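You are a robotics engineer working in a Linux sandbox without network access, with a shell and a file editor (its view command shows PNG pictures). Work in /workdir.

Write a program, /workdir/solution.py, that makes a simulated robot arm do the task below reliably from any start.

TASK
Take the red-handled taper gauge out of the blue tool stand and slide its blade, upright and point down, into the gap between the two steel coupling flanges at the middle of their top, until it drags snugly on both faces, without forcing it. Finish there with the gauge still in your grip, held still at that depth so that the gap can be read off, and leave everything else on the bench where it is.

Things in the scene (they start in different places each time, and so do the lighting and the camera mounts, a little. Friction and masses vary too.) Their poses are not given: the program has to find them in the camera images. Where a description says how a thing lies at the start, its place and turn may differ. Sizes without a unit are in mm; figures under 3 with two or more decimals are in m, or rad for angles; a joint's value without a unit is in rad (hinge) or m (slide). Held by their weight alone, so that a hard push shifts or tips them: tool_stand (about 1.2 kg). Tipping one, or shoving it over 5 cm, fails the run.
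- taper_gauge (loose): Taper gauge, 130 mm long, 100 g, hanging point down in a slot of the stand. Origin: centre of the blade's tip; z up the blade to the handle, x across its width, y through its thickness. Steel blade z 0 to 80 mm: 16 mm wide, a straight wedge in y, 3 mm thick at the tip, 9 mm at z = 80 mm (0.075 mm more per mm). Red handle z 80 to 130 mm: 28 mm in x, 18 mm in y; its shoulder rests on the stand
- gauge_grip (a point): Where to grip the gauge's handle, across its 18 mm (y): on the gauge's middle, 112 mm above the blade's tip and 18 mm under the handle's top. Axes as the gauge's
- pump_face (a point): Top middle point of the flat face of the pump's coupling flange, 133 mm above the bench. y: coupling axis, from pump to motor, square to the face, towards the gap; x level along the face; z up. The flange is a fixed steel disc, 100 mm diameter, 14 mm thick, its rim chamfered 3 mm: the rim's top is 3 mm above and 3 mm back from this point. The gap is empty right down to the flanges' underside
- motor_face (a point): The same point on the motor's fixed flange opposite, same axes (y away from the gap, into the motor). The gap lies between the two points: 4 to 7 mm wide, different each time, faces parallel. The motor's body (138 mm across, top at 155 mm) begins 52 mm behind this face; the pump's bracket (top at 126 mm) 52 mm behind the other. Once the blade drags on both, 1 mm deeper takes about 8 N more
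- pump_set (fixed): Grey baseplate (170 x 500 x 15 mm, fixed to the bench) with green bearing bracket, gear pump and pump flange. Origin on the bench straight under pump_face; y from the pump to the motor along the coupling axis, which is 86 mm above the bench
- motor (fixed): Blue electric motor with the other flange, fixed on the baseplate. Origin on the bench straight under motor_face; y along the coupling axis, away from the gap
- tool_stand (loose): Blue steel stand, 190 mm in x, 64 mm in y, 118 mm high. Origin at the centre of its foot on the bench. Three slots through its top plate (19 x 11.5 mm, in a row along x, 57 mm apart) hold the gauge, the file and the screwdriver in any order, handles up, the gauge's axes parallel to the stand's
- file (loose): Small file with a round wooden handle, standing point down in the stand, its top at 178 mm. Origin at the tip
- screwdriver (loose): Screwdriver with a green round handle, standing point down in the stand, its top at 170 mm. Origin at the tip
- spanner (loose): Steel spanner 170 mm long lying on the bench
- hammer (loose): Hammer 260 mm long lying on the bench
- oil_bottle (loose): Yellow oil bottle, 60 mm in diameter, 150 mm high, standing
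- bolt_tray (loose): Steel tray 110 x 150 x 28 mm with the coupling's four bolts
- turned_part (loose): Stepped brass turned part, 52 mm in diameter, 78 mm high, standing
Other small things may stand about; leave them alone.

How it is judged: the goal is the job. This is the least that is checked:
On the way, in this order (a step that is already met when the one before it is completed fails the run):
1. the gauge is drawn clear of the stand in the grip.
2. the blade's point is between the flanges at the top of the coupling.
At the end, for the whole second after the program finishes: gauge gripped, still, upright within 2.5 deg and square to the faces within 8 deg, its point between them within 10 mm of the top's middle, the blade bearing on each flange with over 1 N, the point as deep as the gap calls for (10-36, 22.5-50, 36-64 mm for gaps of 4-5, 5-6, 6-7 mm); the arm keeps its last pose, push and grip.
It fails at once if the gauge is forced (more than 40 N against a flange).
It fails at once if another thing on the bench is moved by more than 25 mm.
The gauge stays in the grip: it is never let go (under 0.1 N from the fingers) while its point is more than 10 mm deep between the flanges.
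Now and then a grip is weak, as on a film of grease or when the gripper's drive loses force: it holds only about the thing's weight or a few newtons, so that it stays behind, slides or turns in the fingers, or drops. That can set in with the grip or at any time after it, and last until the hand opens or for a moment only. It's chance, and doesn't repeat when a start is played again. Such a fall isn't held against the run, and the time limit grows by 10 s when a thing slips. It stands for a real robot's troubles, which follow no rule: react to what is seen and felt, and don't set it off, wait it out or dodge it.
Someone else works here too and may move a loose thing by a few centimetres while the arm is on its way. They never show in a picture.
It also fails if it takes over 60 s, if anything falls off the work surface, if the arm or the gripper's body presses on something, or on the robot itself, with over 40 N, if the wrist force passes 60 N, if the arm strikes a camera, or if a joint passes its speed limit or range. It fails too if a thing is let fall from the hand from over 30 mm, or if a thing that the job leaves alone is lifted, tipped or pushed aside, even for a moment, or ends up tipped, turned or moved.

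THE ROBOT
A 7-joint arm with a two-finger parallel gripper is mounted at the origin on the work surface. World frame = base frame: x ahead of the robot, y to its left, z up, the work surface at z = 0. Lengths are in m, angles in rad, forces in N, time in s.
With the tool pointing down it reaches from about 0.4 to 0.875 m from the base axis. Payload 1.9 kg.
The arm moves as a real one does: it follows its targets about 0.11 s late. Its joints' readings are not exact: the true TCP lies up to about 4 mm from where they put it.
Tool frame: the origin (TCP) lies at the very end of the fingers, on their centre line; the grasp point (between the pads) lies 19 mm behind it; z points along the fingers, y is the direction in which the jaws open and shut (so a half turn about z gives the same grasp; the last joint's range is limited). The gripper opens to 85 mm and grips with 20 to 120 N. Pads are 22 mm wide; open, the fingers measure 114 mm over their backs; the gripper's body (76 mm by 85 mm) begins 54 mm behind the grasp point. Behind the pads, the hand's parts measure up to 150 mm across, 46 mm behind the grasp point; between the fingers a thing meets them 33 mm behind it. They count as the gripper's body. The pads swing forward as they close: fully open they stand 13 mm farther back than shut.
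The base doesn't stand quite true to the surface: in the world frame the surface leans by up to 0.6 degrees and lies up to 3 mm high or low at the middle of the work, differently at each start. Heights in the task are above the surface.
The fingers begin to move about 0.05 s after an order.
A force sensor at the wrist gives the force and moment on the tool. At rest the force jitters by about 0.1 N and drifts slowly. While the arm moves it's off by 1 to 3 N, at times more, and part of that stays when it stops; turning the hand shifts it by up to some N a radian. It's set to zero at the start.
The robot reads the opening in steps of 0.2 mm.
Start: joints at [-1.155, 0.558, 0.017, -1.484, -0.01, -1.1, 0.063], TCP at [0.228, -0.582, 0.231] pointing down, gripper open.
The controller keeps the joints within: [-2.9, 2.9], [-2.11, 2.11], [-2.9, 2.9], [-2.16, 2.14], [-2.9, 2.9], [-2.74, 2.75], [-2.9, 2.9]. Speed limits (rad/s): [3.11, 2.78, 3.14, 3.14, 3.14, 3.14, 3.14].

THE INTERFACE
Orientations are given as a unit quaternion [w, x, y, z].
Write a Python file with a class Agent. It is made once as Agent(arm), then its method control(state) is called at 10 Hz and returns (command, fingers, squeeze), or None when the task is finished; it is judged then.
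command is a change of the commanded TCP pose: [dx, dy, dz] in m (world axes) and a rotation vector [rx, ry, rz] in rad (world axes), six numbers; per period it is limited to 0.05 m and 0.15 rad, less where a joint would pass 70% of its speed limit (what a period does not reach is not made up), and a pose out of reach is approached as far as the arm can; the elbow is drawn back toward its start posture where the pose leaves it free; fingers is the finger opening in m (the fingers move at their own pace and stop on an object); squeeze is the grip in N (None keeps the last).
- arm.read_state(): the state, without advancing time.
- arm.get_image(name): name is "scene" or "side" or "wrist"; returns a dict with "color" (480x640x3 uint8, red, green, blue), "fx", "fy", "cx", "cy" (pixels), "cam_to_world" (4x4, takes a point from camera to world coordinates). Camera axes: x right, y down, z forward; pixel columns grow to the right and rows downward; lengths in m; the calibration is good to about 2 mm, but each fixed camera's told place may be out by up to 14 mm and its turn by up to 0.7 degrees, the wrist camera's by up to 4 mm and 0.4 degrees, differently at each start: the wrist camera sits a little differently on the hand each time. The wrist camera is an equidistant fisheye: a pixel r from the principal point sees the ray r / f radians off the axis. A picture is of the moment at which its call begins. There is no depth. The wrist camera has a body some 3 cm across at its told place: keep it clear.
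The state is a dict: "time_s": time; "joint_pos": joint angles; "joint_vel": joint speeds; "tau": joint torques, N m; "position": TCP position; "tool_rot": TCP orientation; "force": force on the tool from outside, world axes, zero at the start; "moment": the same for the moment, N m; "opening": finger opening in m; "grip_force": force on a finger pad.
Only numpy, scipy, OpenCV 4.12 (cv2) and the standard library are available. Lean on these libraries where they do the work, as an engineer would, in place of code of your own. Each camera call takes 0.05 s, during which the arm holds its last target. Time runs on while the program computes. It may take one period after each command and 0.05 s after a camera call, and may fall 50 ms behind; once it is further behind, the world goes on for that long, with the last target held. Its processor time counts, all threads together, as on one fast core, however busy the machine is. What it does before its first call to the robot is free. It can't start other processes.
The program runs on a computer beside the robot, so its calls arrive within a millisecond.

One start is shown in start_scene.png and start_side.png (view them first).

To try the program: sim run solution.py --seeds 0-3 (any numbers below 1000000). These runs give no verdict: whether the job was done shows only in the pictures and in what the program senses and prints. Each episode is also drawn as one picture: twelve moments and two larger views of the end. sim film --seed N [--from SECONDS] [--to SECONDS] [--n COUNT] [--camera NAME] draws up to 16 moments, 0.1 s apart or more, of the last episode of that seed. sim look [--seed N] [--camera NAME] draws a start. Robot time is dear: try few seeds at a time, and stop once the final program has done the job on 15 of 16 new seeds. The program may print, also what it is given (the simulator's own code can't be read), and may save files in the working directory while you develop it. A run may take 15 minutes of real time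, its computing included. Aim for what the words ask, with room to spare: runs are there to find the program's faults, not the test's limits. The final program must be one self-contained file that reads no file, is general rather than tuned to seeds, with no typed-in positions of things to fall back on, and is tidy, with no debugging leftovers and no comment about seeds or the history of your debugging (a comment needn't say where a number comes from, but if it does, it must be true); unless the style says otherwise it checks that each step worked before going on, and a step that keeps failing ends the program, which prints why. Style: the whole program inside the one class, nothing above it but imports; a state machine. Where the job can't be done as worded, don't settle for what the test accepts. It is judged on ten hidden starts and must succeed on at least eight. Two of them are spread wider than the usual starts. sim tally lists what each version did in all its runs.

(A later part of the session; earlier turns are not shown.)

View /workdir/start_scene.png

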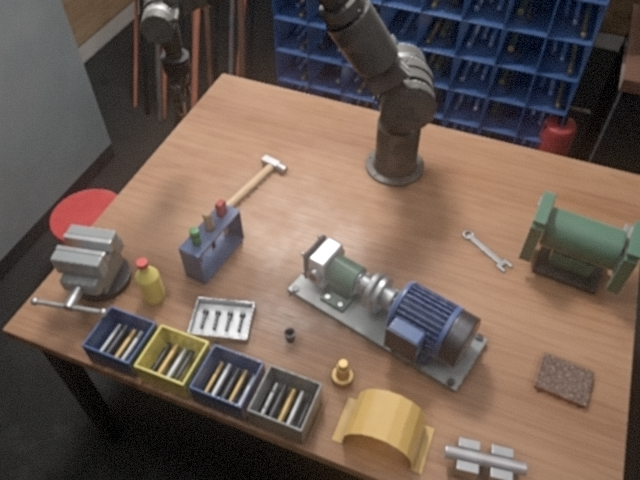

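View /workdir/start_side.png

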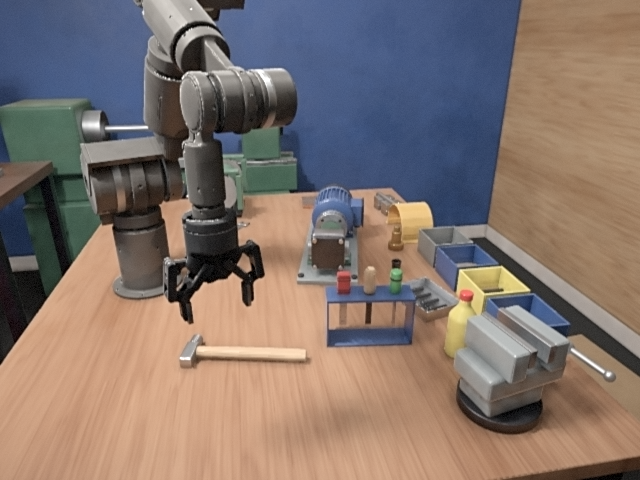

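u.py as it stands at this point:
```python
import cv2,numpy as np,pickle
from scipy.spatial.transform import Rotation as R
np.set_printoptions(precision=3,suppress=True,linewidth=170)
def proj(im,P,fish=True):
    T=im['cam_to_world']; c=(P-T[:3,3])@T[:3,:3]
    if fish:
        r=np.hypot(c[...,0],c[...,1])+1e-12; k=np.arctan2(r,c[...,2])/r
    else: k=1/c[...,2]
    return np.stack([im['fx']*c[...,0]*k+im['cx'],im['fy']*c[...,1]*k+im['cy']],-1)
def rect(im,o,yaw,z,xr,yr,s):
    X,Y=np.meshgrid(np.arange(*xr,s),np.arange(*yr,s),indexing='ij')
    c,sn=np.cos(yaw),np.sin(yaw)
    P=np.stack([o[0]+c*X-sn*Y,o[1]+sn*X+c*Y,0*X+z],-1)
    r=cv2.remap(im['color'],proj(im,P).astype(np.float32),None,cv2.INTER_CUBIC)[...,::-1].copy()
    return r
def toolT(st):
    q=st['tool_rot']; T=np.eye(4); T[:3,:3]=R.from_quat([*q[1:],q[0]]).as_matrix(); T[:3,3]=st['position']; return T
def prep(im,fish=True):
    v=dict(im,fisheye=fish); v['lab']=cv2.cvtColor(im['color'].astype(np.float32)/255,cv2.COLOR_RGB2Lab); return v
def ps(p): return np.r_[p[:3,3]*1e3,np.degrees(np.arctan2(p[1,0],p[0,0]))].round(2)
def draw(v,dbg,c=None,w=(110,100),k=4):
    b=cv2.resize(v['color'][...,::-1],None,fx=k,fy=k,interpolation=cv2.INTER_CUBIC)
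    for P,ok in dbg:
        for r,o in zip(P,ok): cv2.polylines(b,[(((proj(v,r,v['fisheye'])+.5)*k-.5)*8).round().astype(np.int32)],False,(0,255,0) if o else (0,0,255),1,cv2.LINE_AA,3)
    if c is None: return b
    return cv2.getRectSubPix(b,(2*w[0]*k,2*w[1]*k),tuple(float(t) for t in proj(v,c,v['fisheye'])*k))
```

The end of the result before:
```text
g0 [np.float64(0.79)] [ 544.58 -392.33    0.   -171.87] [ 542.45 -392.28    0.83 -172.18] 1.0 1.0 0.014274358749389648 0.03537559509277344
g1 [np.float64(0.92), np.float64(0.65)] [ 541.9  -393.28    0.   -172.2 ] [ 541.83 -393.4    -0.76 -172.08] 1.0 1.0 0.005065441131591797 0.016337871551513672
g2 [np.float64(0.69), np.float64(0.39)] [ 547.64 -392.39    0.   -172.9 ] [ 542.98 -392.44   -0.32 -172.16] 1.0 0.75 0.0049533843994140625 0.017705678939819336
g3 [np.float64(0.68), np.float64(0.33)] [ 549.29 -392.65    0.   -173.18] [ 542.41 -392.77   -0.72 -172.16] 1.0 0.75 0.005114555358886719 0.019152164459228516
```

```bash
cd /workdir; sim run p2.py --seeds 1-2
```

```text
seed 1: ran (31.85 s)
  peaks (forces smoothed over 0.04 s; joint_speed as a share of its limit): {'wrist_N': 10.07, 'joint_speed': 0.21}
  printed:
    cal [-0.49924283 -2.06394536 -0.02329182] 1.0
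    g0 [ 5.4257e+02 -3.9449e+02 -1.3000e-01  7.9200e+00] 1.0 1.0
    g1 [ 543.37 -395.1    -0.91    7.83] 1.0 1.0
    g2 [ 544.14 -394.72   -0.7     7.8 ] 1.0 0.625
    grip 0.01736 58.969929814338684 [-1.2753076   3.5773163   9.69760124]
    c0 [601.96 205.55  -3.14  11.63] 4.098373093178575 0.7045454545454546 0.7258064516129032
    c1 [601.32 205.26  -4.99  11.8 ] 4.28401902529368 0.7045454545454546 0.6774193548387096
    c2 [601.48 205.56  -5.36  11.61] 3.9368185271108755 0.7272727272727273 0.6612903225806451
    c3 [600.72 206.5   -7.86  12.12] 5.2240772627514716 0.6590909090909091 0.532258064516129
    /workdir/d/e2_3.pkl
seed 2: ran (33.1 s)
  peaks (forces smoothed over 0.04 s; joint_speed as a share of its limit): {'wrist_N': 13.93, 'joint_speed': 0.33}
  printed:
    cal [-1.8560953   0.98475222  1.13590601] 1.0
    g0 [ 400.3  -406.49   -4.02    1.17] 1.0 0.875
    g1 [ 401.68 -406.9    -3.93    1.12] 1.0 1.0
    g2 [ 402.41 -406.35   -4.08    1.15] 1.0 0.75
    grip 0.01736 60.03990948200226 [ 0.13248646  1.31632803 13.74211479]
    c0 [427.1  131.15  -2.52 -12.73] 6.6067777528598155 1.0 0.532258064516129
    c1 [427.19 131.75  -2.77 -12.64] 5.233340094253123 0.9545454545454546 0.532258064516129
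    c2 [427.37 132.66  -2.59 -12.72] 5.341246668753316 0.9545454545454546 0.6290322580645161
    c3 [427.81 133.8   -2.8  -12.73] 6.197216135303385 0.7727272727272727 0.5
    /workdir/d/e2_4.pkl
seed 1 drawn, picture: /workdir/pics/film_5_1.png
seed 2 drawn, picture: /workdir/pics/film_5_2.png
2 run
```

```bash
cd /workdir; cat > v2.py <<'E'
from u import *
import sys
np.set_printoptions(precision=2,suppress=True,linewidth=170)
l,ims,C,F0=pickle.load(open(sys.argv[1],'rb'))
Rm=C[:3,:3]
for i in range(1,len(l)):
    st,p,tag,q=l[i]
    if tag in('close','lift'): print(tag,round(st['time_s'],2),((st['position']-l[i-1][1])*1e3),round(st['position'][2]*1e3,1),st['force'],round(st['opening']*1e3,1),round(st['grip_force'],1))
    if tag in('ins','hold','twist'):
        dr=np.degrees((R.from_matrix(toolT(st)[:3,:3])*R.from_quat(l[i-1][3]).inv()).as_rotvec())@Rm
        print(tag,round(st['time_s'],2),(l[i-1][1]-C[:3,3])@Rm*1e3,(st['position']-C[:3,3])@Rm*1e3,dr,(st['force']-F0[:3])@Rm,(st['moment']-F0[3:])@Rm*1e3)
k='g3 h0 h2 c0 c1 c2 c3 end'.split()
im=[cv2.resize(ims[x]['color'][100:480,150:400,::-1],None,fx=2,fy=2,interpolation=cv2.INTER_CUBIC) for x in k]
cv2.imwrite('m.png',np.vstack([np.hstack(im[:4]),np.hstack(im[4:])]))
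E
python3 v2.py d/e2_3.pkl
```

View /workdir/m.png

View /workdir/pics/film_5_2.png

```text
close 6.0 [-0.96  0.36  0.46] 130.8 [-0.11  1.34  0.2 ] 44.9 0.0
close 6.15 [-1.22  0.54  0.51] 130.8 [ 0.4   1.72 -0.07] 39.1 0.0
close 6.25 [-1.38  0.7   0.55] 130.9 [0.35 1.92 0.18] 24.2 0.0
close 6.35 [-1.49  0.67  0.55] 130.9 [0.47 2.34 7.22] 17.4 58.9
close 6.45 [-1.48  0.66  0.54] 130.8 [-0.56  2.89  9.01] 17.4 58.9
close 6.55 [-1.47  0.66  0.53] 130.8 [-0.62  3.11  9.01] 17.4 58.9
close 6.65 [-1.47  0.66  0.53] 130.8 [-1.03  3.34  9.2 ] 17.4 58.9
close 6.75 [-1.46  0.66  0.53] 130.8 [-1.03  3.55  9.45] 17.4 58.9
lift 6.85 [-1.46  0.66  0.52] 130.8 [-1.28  3.58  9.7 ] 17.4 59.0
lift 7.0 [-1.38  0.61 -1.65] 130.9 [-0.69  2.35  3.93] 17.4 58.3
lift 7.1 [-0.9   0.51 -6.64] 131.4 [ 0.34  1.67 -1.21] 17.2 58.4
lift 7.2 [ -1.36   0.83 -11.26] 134.0 [-0.16  1.86 -2.11] 17.2 58.4
lift 7.3 [ -1.03   0.52 -11.18] 141.3 [ 0.24  0.62 -2.1 ] 17.2 58.4
lift 7.4 [-0.25 -0.1  -7.11] 151.0 [ 0.36  0.97 -0.87] 17.2 58.4
lift 7.5 [ 0.29 -0.48 -1.98] 158.3 [0.47 1.42 0.11] 17.2 58.4
lift 7.65 [ 0.14 -0.36 -1.63] 161.8 [ 0.47  1.36 -1.19] 17.2 58.4
lift 7.75 [-0.38  0.03 -7.81] 164.3 [ 0.12  0.76 -1.02] 17.2 58.4
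lift 7.85 [ -0.52   0.04 -12.69] 172.3 [-0.48  2.51 -1.91] 17.2 58.4
lift 7.95 [ -0.4   -0.33 -15.1 ] 185.8 [ 1.52  2.07 -0.75] 17.2 58.4
lift 8.05 [ -0.43  -0.77 -16.12] 202.5 [-0.5   2.94 -2.31] 17.2 58.4
lift 8.15 [ -0.77  -1.15 -16.44] 220.5 [ 1.08  0.6  -1.04] 17.2 58.4
lift 8.25 [ -1.23  -1.56 -15.74] 239.0 [-0.64  1.84 -1.32] 17.2 58.4
lift 8.35 [ -1.6   -1.85 -13.78] 256.9 [-0.53  1.61 -1.04] 17.2 58.5
lift 8.45 [ -0.91  -1.04 -10.71] 272.8 [ 1.44  1.88 -1.2 ] 17.2 58.4
lift 8.55 [-0.05 -0.09 -6.53] 285.6 [ 0.07  2.26 -0.7 ] 17.2 58.4
lift 8.65 [ 1.01  0.87 -1.71] 293.6 [ 0.29  2.04 -0.7 ] 17.2 58.4
lift 8.75 [0.82 0.53 1.12] 296.4 [ 0.78  1.66 -0.78] 17.2 58.4
ins 15.65 [  0.   0. 238.] [  0.26  -1.04 238.99] [-0.14 -0.13  0.07] [-0.06  0.01 -0.17] [3.57 2.2  0.55]
ins 15.75 [  0.    0.  237.5] [  0.26  -1.17 239.07] [-0.16 -0.14  0.08] [-0.24  0.25 -0.3 ] [-5.17 -0.12  4.34]
ins 15.9 [  0.   0. 237.] [  0.18  -1.2  239.1 ] [-0.16 -0.13  0.08] [ 0.11 -0.18 -0.25] [-13.62   0.01   7.05]
ins 16.0 [  0.    0.  236.5] [ -0.03  -0.69 239.02] [-0.07 -0.11  0.03] [-0.16 -0.14 -0.12] [-0.19 -3.27  1.13]
ins 16.1 [  0.   0. 236.] [ -0.13  -0.62 239.02] [-0.05 -0.11  0.02] [-0.05 -0.02  0.14] [-1.86 -2.22  0.97]
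ins 16.2 [  0.    0.  235.5] [ -0.21  -0.57 239.03] [-0.03 -0.11  0.01] [-0.91  0.04 -0.04] [-3.88 48.63 -1.21]
ins 16.3 [  0.   0. 235.] [  0.59  -0.37 238.8 ] [-0.   -0.25  0.  ] [-0.03  0.41  0.01] [-3.38  0.75  4.33]
ins 16.4 [  0.    0.  234.5] [  0.98  -0.25 237.82] [ 0.01 -0.25  0.  ] [ 0.06 -0.04  0.02] [-1.27  4.22  0.09]
ins 16.5 [  0.   0. 234.] [  1.32  -0.17 236.91] [ 0.02 -0.26 -0.  ] [-0.17 -0.09 -0.02] [-0.46  0.29 -1.2 ]
ins 16.6 [  0.    0.  233.5] [  1.63  -0.1  236.34] [ 0.03 -0.28 -0.  ] [-0.08  0.06 -0.11] [-4.16  2.05  1.33]
ins 16.7 [  0.   0. 233.] [  1.93  -0.04 235.97] [ 0.03 -0.32 -0.01] [-0.3   0.18  0.1 ] [ 3.23 -2.67  4.43]
ins 16.8 [  0.    0.  232.5] [  2.2    0.01 235.63] [ 0.04 -0.35 -0.01] [0.51 0.16 0.48] [  9.44 -62.64  -8.08]
ins 16.9 [  0.   0. 232.] [  1.07  -0.17 234.29] [ 0.02 -0.22 -0.  ] [ 0.23 -0.13 -0.12] [-6.6  12.85 -3.8 ]
ins 17.0 [  0.    0.  231.5] [  0.55  -0.26 233.35] [ 0.01 -0.16 -0.  ] [-0.    0.12  0.42] [-4.28  1.28  3.47]
ins 17.1 [  0.   0. 231.] [  0.35  -0.3  232.68] [ 0.   -0.14 -0.  ] [-0.01  0.24  0.11] [-3.91 -1.98  0.3 ]
ins 17.2 [  0.    0.  230.5] [  0.22  -0.32 232.08] [ 0.   -0.12 -0.  ] [ 0.1   0.09 -0.08] [ 3.85  1.99 -0.45]
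ins 17.3 [  0.   0. 230.] [  0.13  -0.33 231.52] [-0.   -0.11 -0.  ] [-0.15  0.28  0.04] [-10.33 -11.46  -5.86]
ins 17.4 [  0.    0.  229.5] [  0.08  -0.34 230.98] [-0.   -0.11 -0.  ] [ 0.02 -0.12  0.06] [ 4.16 -1.78  4.19]
ins 17.5 [  0.   0. 229.] [  0.05  -0.34 230.45] [-0.  -0.1 -0. ] [ 0.21  0.12 -0.05] [-1.16 -4.58  3.79]
ins 17.6 [  0.    0.  228.5] [  0.03  -0.35 229.94] [-0.  -0.1 -0. ] [ 0.05 -0.01  0.28] [-3.67 -2.28  1.97]
ins 17.7 [  0.   0. 228.] [  0.02  -0.35 229.43] [-0.  -0.1 -0. ] [ 0.29  0.35 -0.08] [-5.53 -3.39  2.7 ]
ins 17.8 [  0.    0.  227.5] [  0.02  -0.34 228.93] [-0.  -0.1 -0. ] [-0.18  0.24 -0.06] [-5.54  0.15  0.62]
ins 17.95 [  0.   0. 227.] [ -0.    -0.35 228.33] [-0.   -0.09 -0.  ] [0.04 0.27 0.14] [-0.66 -2.13  0.68]
ins 18.05 [  0.    0.  226.5] [  0.02  -0.34 227.94] [-0.  -0.1 -0. ] [0.14 0.24 0.26] [ 0.19 -5.08  5.28]
ins 18.15 [  0.   0. 226.] [  0.01  -0.35 227.44] [-0.  -0.1 -0. ] [ 0.1   0.09 -0.05] [-1.54 -9.53  5.78]
ins 18.25 [  0.    0.  225.5] [  0.01  -0.35 226.92] [-0.  -0.1 -0. ] [ 0.22 -0.21  0.47] [-0.93 -1.28 -2.34]
ins 18.35 [  0.   0. 225.] [  0.    -0.35 226.41] [-0.  -0.1 -0. ] [ 0.28 -0.09  0.27] [ 1.1  -1.28  2.  ]
ins 18.45 [  0.    0.  224.5] [  0.01  -0.34 225.91] [-0.  -0.1 -0. ] [-0.31  0.4   0.28] [22.46 -4.21 -1.87]
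ins 18.55 [  0.   0. 224.] [  0.01  -0.3  225.42] [ 0.  -0.1 -0. ] [-0.15  0.29  0.34] [41.8  -1.21  4.12]
ins 18.65 [  0.    0.  223.5] [  0.01  -0.29 224.92] [ 0.  -0.1 -0. ] [-0.    0.34  0.1 ] [63.82 -2.58  0.  ]
ins 18.75 [  0.   0. 223.] [  0.01  -0.28 224.42] [ 0.  -0.1  0. ] [0.02 0.12 0.51] [87.25 -8.6  -4.72]
ins 18.85 [  0.    0.  222.5] [  0.01  -0.27 223.92] [ 0.  -0.1  0. ] [0.44 0.57 0.4 ] [109.68  -0.65   3.83]
ins 18.95 [  0.   0. 222.] [  0.01  -0.26 223.42] [ 0.  -0.1  0. ] [ 0.32  0.42 -0.  ] [133.87   2.61   5.6 ]
ins 19.05 [  0.    0.  221.5] [  0.02  -0.25 222.92] [ 0.  -0.1  0. ] [0.16 0.75 0.11] [160.86   2.99   9.19]
ins 19.15 [  0.     0.08 221.  ] [  0.01  -0.24 222.42] [ 0.  -0.1  0. ] [-0.04  0.23 -0.11] [187.21   2.41   2.78]
ins 19.25 [  0.     0.08 220.5 ] [  0.01  -0.22 221.92] [ 0.  -0.1  0. ] [0.18 0.25 0.73] [176.97  -1.28   7.98]
ins 19.35 [  0.     0.08 220.  ] [  0.01  -0.21 221.42] [ 0.  -0.1  0. ] [0.04 0.82 0.1 ] [202.05   2.     0.27]
ins 19.45 [  0.     0.16 219.5 ] [  0.01  -0.19 220.92] [ 0.  -0.1 -0. ] [0.07 0.26 0.4 ] [212.51  -0.95   6.25]
ins 19.55 [  0.     0.16 219.  ] [  0.01  -0.17 220.42] [-0.  -0.1 -0. ] [0.09 0.74 0.07] [205.15  -2.91  -1.65]
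ins 19.65 [  0.     0.23 218.5 ] [  0.01  -0.16 219.92] [-0.  -0.1 -0. ] [0.   0.64 0.23] [213.16  -2.93   1.55]
ins 19.75 [  0.     0.29 218.  ] [  0.    -0.12 219.42] [-0.  -0.1 -0. ] [-0.17  0.41  0.27] [184.6    1.19  -7.8 ]
ins 19.85 [  0.     0.29 217.5 ] [  0.    -0.1  218.91] [-0.01 -0.1  -0.  ] [-0.1   0.51  0.2 ] [169.82   3.15   1.91]
ins 20.0 [  0.     0.29 217.  ] [ -0.01  -0.08 218.32] [-0.01 -0.09 -0.01] [-0.04  0.73  0.12] [165.78   5.17   8.13]
ins 20.1 [  0.     0.37 216.5 ] [  0.02  -0.06 217.94] [-0.   -0.1  -0.01] [-0.12  0.64 -0.17] [162.51   1.54  -3.82]
ins 20.2 [  0.     0.43 216.  ] [  0.01  -0.03 217.44] [-0.01 -0.1  -0.01] [0.   0.76 0.55] [129.54  -7.25   7.12]
ins 20.3 [  0.     0.51 215.5 ] [ -0.     0.   216.92] [-0.01 -0.1  -0.01] [-0.17  0.34 -0.19] [94.68 -3.48  1.38]
ins 20.4 [  0.     0.51 215.  ] [ -0.01   0.03 216.4 ] [-0.01 -0.09 -0.01] [-0.27 -0.01 -0.05] [48.4  -2.91  2.48]
ins 20.5 [  0.     0.51 214.5 ] [ -0.     0.05 215.91] [-0.01 -0.09  0.01] [ 0.1   0.21 -0.02] [37.46 -5.78  1.16]
ins 20.6 [  0.     0.51 214.  ] [ -0.     0.07 215.41] [-0.01 -0.1   0.01] [-0.23  0.21 -0.04] [29.55  1.   -6.28]
ins 20.7 [  0.     0.51 213.5 ] [  0.     0.09 214.91] [-0.01 -0.1   0.01] [0.24 0.   0.36] [21.87 -2.89  1.76]
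ins 20.8 [  0.     0.51 213.  ] [  0.     0.11 214.42] [-0.01 -0.1   0.  ] [-0.07 -0.25  0.06] [  8.79 -11.85  -8.57]
ins 20.9 [  0.     0.51 212.5 ] [  0.     0.13 213.92] [-0.  -0.1 -0. ] [-0.19 -0.61  0.01] [19.46 -4.85  8.32]
ins 21.0 [  0.     0.45 212.  ] [  0.01   0.14 213.42] [-0.   -0.1  -0.01] [-0.04  0.16  0.26] [ 26.53 -10.52   0.39]
ins 21.1 [  0.     0.45 211.5 ] [  0.01   0.14 212.92] [ 0.   -0.1  -0.01] [-0.02  0.07  0.17] [56.76 -0.12  0.34]
ins 21.2 [  0.     0.45 211.  ] [  0.01   0.15 212.42] [ 0.   -0.1  -0.01] [ 0.07  0.45 -0.03] [81.59 -3.4  -0.19]
ins 21.3 [  0.     0.45 210.5 ] [  0.01   0.16 211.92] [ 0.   -0.1   0.01] [0.02 0.32 0.19] [99.57  1.79 -4.41]
ins 21.4 [  0.     0.45 210.  ] [  0.01   0.17 211.42] [ 0.   -0.1   0.01] [-0.02  0.49  0.19] [120.56  -0.28   6.52]
ins 21.5 [  0.     0.45 209.5 ] [  0.01   0.19 210.92] [ 0.  -0.1  0. ] [-0.33  0.56  0.37] [142.93  -0.73   5.82]
ins 21.6 [  0.     0.45 209.  ] [  0.01   0.2  210.42] [ 0.  -0.1 -0. ] [-0.32  0.53  0.14] [172.64  -8.68   8.83]
ins 21.7 [  0.     0.45 208.5 ] [  0.01   0.21 209.92] [ 0.01 -0.1  -0.  ] [0.02 0.64 0.55] [207.62  -1.8    1.44]
ins 21.8 [  0.     0.51 208.  ] [  0.01   0.22 209.42] [ 0.01 -0.1  -0.01] [0.11 0.98 0.61] [230.04   2.36   7.82]
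ins 21.9 [  0.     0.61 207.5 ] [  0.01   0.24 208.92] [ 0.   -0.1  -0.01] [0.   0.94 0.52] [225.08  -1.36   8.87]
ins 22.05 [  0.    0.7 207. ] [ -0.01   0.28 208.32] [-0.   -0.09 -0.  ] [0.13 0.4  0.22] [193.15   4.85  -0.22]
ins 22.15 [  0.    0.7 206.5] [  0.02   0.3  207.94] [-0.01 -0.1  -0.  ] [-0.05  0.77  0.33] [183.2   -2.52   3.07]
ins 22.25 [  0.     0.78 206.  ] [  0.02   0.32 207.45] [-0.01 -0.1   0.  ] [0.33 0.75 0.26] [185.67  -5.53  -0.36]
ins 22.35 [  0.     0.86 205.5 ] [  0.02   0.35 206.92] [-0.01 -0.1   0.01] [-0.05  0.38  0.6 ] [150.65   1.72   2.41]
ins 22.45 [  0.     0.86 205.  ] [  0.02   0.38 206.42] [-0.02 -0.1   0.01] [0.1  0.45 0.17] [140.47   3.63   8.14]
ins 22.55 [  0.     0.86 204.5 ] [  0.03   0.4  205.92] [-0.02 -0.1   0.01] [-0.04  0.61  0.27] [156.14  -0.28   2.66]
ins 22.65 [  0.     0.92 204.  ] [  0.04   0.41 205.43] [-0.02 -0.1   0.01] [-0.32  0.5   0.36] [167.72  -6.66   3.98]
ins 22.75 [  0.     0.92 203.5 ] [  0.04   0.43 204.94] [-0.03 -0.1   0.01] [0.09 0.59 0.29] [165.7   -1.41   0.83]
ins 22.85 [  0.     0.92 203.  ] [  0.05   0.45 204.44] [-0.03 -0.1   0.02] [0.24 0.63 0.21] [190.31   1.03   8.92]
ins 22.95 [  0.     0.98 202.5 ] [ -0.04   0.68 203.9 ] [ 0.02 -0.09 -0.02] [0.38 0.44 0.64] [14.38 -8.45 -1.08]
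ins 23.05 [  0.     0.98 202.  ] [ -0.09   0.63 203.37] [ 0.02 -0.08 -0.03] [ 0.04  0.34 -0.04] [-3.6  -8.1   2.06]
ins 23.15 [  0.     0.98 201.5 ] [ -0.06   0.66 202.88] [ 0.02 -0.09 -0.03] [-0.29  0.1   0.37] [-5.64 -7.34 -2.15]
ins 23.25 [  0.     0.98 201.  ] [ -0.05   0.71 202.38] [ 0.02 -0.09 -0.03] [-0.06 -0.05  0.33] [-2.98 -1.93  7.97]
ins 23.35 [  0.     0.98 200.5 ] [ -0.04   0.72 201.89] [ 0.02 -0.09 -0.03] [-0.25  0.02  0.37] [-5.19 -7.73 -3.41]
ins 23.45 [  0.     0.98 200.  ] [ -0.03   0.73 201.4 ] [ 0.02 -0.09 -0.03] [0.05 0.34 0.31] [ 6.5  -5.89 -5.4 ]
ins 23.55 [  0.     0.98 199.5 ] [ -0.03   0.72 200.9 ] [ 0.02 -0.09  0.  ] [0.15 0.14 0.44] [-0.82 -6.01  2.92]
ins 23.65 [  0.     0.98 199.  ] [ -0.02   0.72 200.4 ] [ 0.01 -0.09  0.  ] [-0.39  0.1   0.18] [ -3.73 -11.69   1.06]
ins 23.75 [  0.     0.98 198.5 ] [ -0.02   0.7  199.9 ] [ 0.01 -0.09  0.  ] [0.05 0.1  0.15] [ 5.64 -8.37  6.78]
ins 23.85 [  0.     0.98 198.  ] [ -0.01   0.69 199.41] [ 0.01 -0.1   0.  ] [ 0.11 -0.24  0.23] [ -3.09 -11.36  -0.44]
ins 23.95 [  0.     0.98 197.5 ] [ -0.01   0.67 198.91] [ 0.  -0.1  0. ] [0.27 0.51 0.17] [ 3.01 -8.03  0.82]
ins 24.1 [  0.     0.98 197.  ] [ -0.01   0.68 198.32] [ 0.   -0.09  0.  ] [-0.26 -0.03  0.29] [22.53 -4.1  -3.56]
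ins 24.2 [  0.     0.98 196.5 ] [  0.03   0.69 197.94] [ 0.  -0.1  0. ] [-0.02  0.27  0.54] [64.89 -1.83  2.74]
ins 24.3 [  0.     0.98 196.  ] [  0.02   0.7  197.44] [ 0.  -0.1  0. ] [0.3  0.17 0.57] [87.9   0.14  3.65]
ins 24.4 [  0.     0.98 195.5 ] [  0.03   0.7  196.93] [-0.  -0.1  0. ] [0.18 0.51 0.07] [132.4   -3.65   3.77]
ins 24.5 [  0.     0.98 195.  ] [  0.03   0.72 196.42] [-0.  -0.1  0. ] [0.29 0.8  0.06] [182.26  -4.76  13.71]
ins 24.6 [  0.     1.06 194.5 ] [  0.04   0.73 195.93] [-0.   -0.1   0.01] [-0.15  0.96  0.19] [218.44  -3.03  12.54]
ins 24.7 [  0.     1.15 194.  ] [  0.03   0.75 195.43] [-0.01 -0.1   0.01] [0.11 1.16 0.32] [207.93  -2.97   1.86]
ins 24.8 [ -0.     1.27 193.5 ] [  0.02   0.78 194.93] [-0.01 -0.1   0.01] [0.11 0.91 0.03] [168.73  -0.69   9.6 ]
ins 24.9 [ -0.     1.36 193.  ] [  0.02   0.8  194.43] [-0.02 -0.1   0.02] [0.06 0.6  0.07] [103.23  -7.53   3.17]
ins 25.0 [ -0.     1.36 192.5 ] [  0.04   0.81 193.96] [-0.02 -0.1   0.02] [ 0.23 -0.02  0.73] [57.61 -4.11  3.24]
ins 25.1 [ -0.     1.36 192.  ] [  0.06   0.82 193.5 ] [-0.02 -0.1   0.02] [0.19 0.1  1.26] [37.   15.58 13.43]
ins 25.2 [ -0.     1.36 191.5 ] [  0.09   0.82 193.04] [-0.02 -0.11  0.02] [0.12 0.12 1.85] [28.77 18.71 10.96]
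ins 25.3 [ -0.     1.36 191.  ] [  0.13   0.83 192.59] [-0.03 -0.12  0.02] [-0.    0.27  2.73] [27.42 27.8  15.69]
ins 25.4 [ -0.     1.36 190.5 ] [  0.16   0.83 192.14] [-0.03 -0.12  0.02] [-0.12  0.18  3.7 ] [25.96 31.68 18.6 ]
hold 25.5 [ -0.     1.36 190.  ] [  0.2    0.83 191.69] [-0.03 -0.13  0.02] [-0.3  -0.01  4.35] [25.38 47.19 23.39]
hold 25.6 [ -0.     1.36 190.  ] [  0.22   0.83 191.29] [-0.03 -0.13  0.02] [-0.12  0.33  5.74] [33.85 39.   27.3 ]
hold 25.7 [ -0.     1.36 190.  ] [  0.23   0.84 191.19] [-0.03 -0.13  0.02] [-0.07  0.09  6.03] [30.23 48.01 24.36]
hold 25.8 [ -0.     1.36 190.  ] [  0.23   0.84 191.19] [-0.03 -0.13  0.02] [-0.11  0.19  5.99] [28.39 54.01 21.77]
hold 25.9 [ -0.     1.36 190.  ] [  0.23   0.83 191.19] [-0.03 -0.13  0.02] [-0.16  0.2   6.07] [25.47 50.84 24.57]
hold 26.0 [ -0.     1.36 190.  ] [  0.19   0.9  191.17] [ 0.   -0.13 -0.02] [ 0.31 -1.22  5.64] [-338.92  -59.97   26.7 ]
hold 26.1 [ -0.     1.36 190.  ] [  0.19   0.88 191.17] [ 0.01 -0.13 -0.03] [ 0.2  -1.2   5.78] [-296.41  -58.77   24.57]
hold 26.2 [ -0.     1.36 190.  ] [  0.19   0.89 191.17] [ 0.01 -0.13 -0.03] [ 0.31 -1.06  5.79] [-289.68  -57.99   29.24]
hold 26.3 [ -0.     1.36 190.  ] [  0.19   0.88 191.17] [ 0.01 -0.13 -0.03] [ 0.29 -1.18  5.86] [-289.55  -61.19   19.26]
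hold 26.4 [ -0.     1.36 190.  ] [  0.19   0.88 191.17] [ 0.01 -0.13 -0.03] [ 0.57 -1.09  5.8 ] [-295.99  -64.98   23.74]
hold 26.5 [ -0.     1.36 190.  ] [  0.19   0.88 191.17] [ 0.01 -0.13 -0.03] [ 0.26 -1.05  5.74] [-300.17  -57.2    27.9 ]
hold 26.6 [ -0.     1.36 190.  ] [  0.19   0.89 191.17] [ 0.01 -0.13 -0.03] [ 0.31 -1.14  5.84] [-299.59  -53.77   28.11]
hold 26.7 [ -0.     1.36 190.  ] [  0.17   0.88 191.02] [ 0.01 -0.12 -0.03] [ 0.35 -1.02  6.37] [-262.53 -118.84   23.05]
hold 26.8 [ -0.     1.36 190.  ] [  0.13   0.88 190.71] [ 0.   -0.09 -0.03] [ 0.5  -1.07  7.53] [-210.18 -198.77   25.87]
hold 26.9 [ -0.     1.36 190.  ] [  0.13   0.87 190.68] [ 0.   -0.09 -0.03] [ 0.95 -0.72  8.01] [-223.33 -202.01   24.59]
twist 27.0 [ -0.     1.36 190.  ] [  0.13   0.88 190.68] [ 0.   -0.09 -0.03] [ 1.05 -1.16  7.92] [-219.7  -203.09   26.16]
twist 27.15 [ -0.     1.36 190.  ] [  0.13   0.88 190.68] [ 0.   -0.09 -0.14] [ 0.65 -0.98  7.85] [-219.84 -199.21   23.24]
twist 27.25 [ -0.     1.36 190.  ] [  0.13   0.88 190.68] [ 0.   -0.09 -0.2 ] [ 0.66 -0.82  8.03] [-214.26 -201.62   20.28]
twist 27.35 [ -0.     1.36 190.  ] [  0.13   0.88 190.68] [ 0.   -0.09 -0.23] [ 0.71 -0.98  7.96] [-220.72 -205.55    4.45]
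twist 27.45 [ -0.     1.36 190.  ] [  0.13   0.88 190.68] [ 0.   -0.09 -0.24] [ 1.   -0.75  6.9 ] [-228.6  -199.38   -9.43]
twist 27.55 [ -0.     1.36 190.  ] [  0.13   0.87 190.67] [ 0.   -0.09 -0.26] [ 0.82 -1.03  7.03] [-228.27 -202.38  -27.16]
twist 27.65 [ -0.     1.36 190.  ] [  0.13   0.87 190.67] [ 0.   -0.09 -0.18] [ 0.69 -0.98  6.61] [-233.79 -200.73  -39.57]
twist 27.75 [ -0.     1.36 190.  ] [  0.12   0.87 190.67] [ 0.   -0.09 -0.16] [ 0.81 -0.85  6.9 ] [-233.67 -199.59  -45.38]
twist 27.85 [ -0.     1.36 190.  ] [  0.12   0.88 190.67] [ 0.   -0.09 -0.15] [ 0.68 -0.65  6.88] [-237.93 -203.4   -41.35]
twist 27.95 [ -0.     1.36 190.  ] [  0.13   0.88 190.67] [ 0.   -0.09 -0.15] [ 0.62 -0.88  6.69] [-240.37 -205.82  -37.87]
twist 28.05 [ -0.     1.36 190.  ] [  0.13   0.88 190.67] [ 0.   -0.09 -0.15] [ 1.01 -0.85  6.94] [-231.88 -203.28  -42.88]
twist 28.15 [ -0.     1.36 190.  ] [  0.13   0.87 190.67] [ 0.   -0.09 -0.03] [ 1.03 -0.74  7.01] [-234.5  -199.26  -44.42]
twist 28.25 [ -0.     1.36 190.  ] [  0.12   0.87 190.67] [ 0.   -0.09  0.08] [ 0.56 -0.97  6.83] [-236.69 -201.21  -44.98]
twist 28.35 [ -0.     1.36 190.  ] [  0.12   0.87 190.67] [ 0.   -0.09  0.2 ] [ 0.81 -0.83  6.97] [-238.21 -201.9   -38.74]
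twist 28.45 [ -0.     1.36 190.  ] [  0.12   0.87 190.67] [ 0.   -0.09  0.22] [ 0.77 -0.89  6.97] [-234.4  -211.19  -30.79]
twist 28.55 [ -0.     1.36 190.  ] [  0.13   0.87 190.67] [ 0.   -0.09  0.24] [ 0.58 -1.18  6.8 ] [-238.03 -205.73  -11.36]
twist 28.65 [ -0.     1.36 190.  ] [  0.13   0.87 190.67] [ 0.   -0.09  0.26] [ 0.49 -1.07  6.93] [-244.95 -212.98    9.65]
twist 28.75 [ -0.     1.36 190.  ] [  0.08   0.9  190.68] [-0.02 -0.09  0.28] [ 1.54 -0.9   4.7 ] [-202.6  -371.23   26.12]
twist 28.85 [ -0.     1.36 190.  ] [  0.01   0.93 190.7 ] [-0.04 -0.09  0.26] [ 2.35 -1.1   1.17] [-259.53 -563.76   50.26]
twist 28.95 [ -0.     1.36 190.  ] [  0.01   0.92 190.63] [-0.01 -0.1   0.18] [ 1.75 -1.24  7.82] [-346.63 -452.33   69.48]
twist 29.05 [ -0.     1.36 190.  ] [ -0.03   0.92 190.62] [-0.01 -0.1   0.18] [ 2.65 -1.53  6.65] [-391.28 -608.16   84.87]
twist 29.15 [ -0.     1.36 190.  ] [ -0.06   0.93 190.62] [-0.01 -0.1   0.1 ] [ 3.01 -1.4   5.9 ] [-396.62 -697.11   99.94]
twist 29.25 [ -0.     1.36 190.  ] [ -0.06   0.93 190.63] [-0.01 -0.1   0.06] [ 2.88 -1.48  6.  ] [-401.17 -708.82  104.51]
twist 29.35 [ -0.     1.36 190.  ] [ -0.06   0.93 190.63] [-0.01 -0.1   0.04] [ 2.79 -1.69  5.6 ] [-403.58 -703.94  106.93]
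twist 29.45 [ -0.     1.36 190.  ] [ -0.06   0.93 190.62] [-0.01 -0.1   0.02] [ 2.94 -1.44  5.86] [-403.79 -694.54  105.45]
twist 29.55 [ -0.     1.36 190.  ] [ -0.06   0.93 190.63] [-0.01 -0.1   0.01] [ 2.82 -1.33  6.03] [-396.72 -697.48  107.87]
twist 29.65 [ -0.     1.36 190.  ] [ -0.06   0.93 190.63] [-0.01 -0.1  -0.11] [ 2.76 -1.39  5.77] [-398.53 -692.35  113.17]
twist 29.75 [ -0.     1.36 190.  ] [ -0.06   0.93 190.62] [-0.01 -0.1  -0.22] [ 3.02 -1.52  6.02] [-406.16 -702.01  106.93]
twist 29.85 [ -0.     1.36 190.  ] [ -0.06   0.93 190.63] [-0.01 -0.1  -0.28] [ 3.08 -1.5   5.89] [-402.79 -696.53   95.77]
twist 29.95 [ -0.     1.36 190.  ] [ -0.06   0.93 190.62] [-0.01 -0.1  -0.26] [ 3.16 -1.4   5.67] [-407.05 -694.28   76.31]
twist 30.05 [ -0.     1.36 190.  ] [ -0.06   0.93 190.63] [-0.01 -0.1  -0.25] [ 2.63 -1.57  6.07] [-406.09 -697.28   51.89]
twist 30.15 [ -0.     1.36 190.  ] [ -0.06   0.93 190.62] [-0.01 -0.1  -0.16] [ 2.55 -1.48  6.15] [-403.89 -680.36   34.62]
twist 30.25 [ -0.     1.36 190.  ] [ -0.06   0.93 190.62] [-0.01 -0.1  -0.12] [ 2.63 -1.4   5.98] [-404.92 -689.01   36.87]
twist 30.35 [ -0.     1.36 190.  ] [ -0.06   0.93 190.62] [-0.01 -0.1  -0.11] [ 2.77 -1.57  5.87] [-410.4  -676.93   36.68]
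twist 30.45 [ -0.     1.36 190.  ] [ -0.05   1.13 190.61] [-0.01 -0.1  -0.08] [ 2.81 -5.54  7.52] [-1469.26  -662.9     22.45]
twist 30.55 [ -0.     1.36 190.  ] [ -0.05   1.16 190.6 ] [-0.   -0.1  -0.07] [ 2.67 -6.02  7.63] [-1603.96  -644.61    29.54]
```

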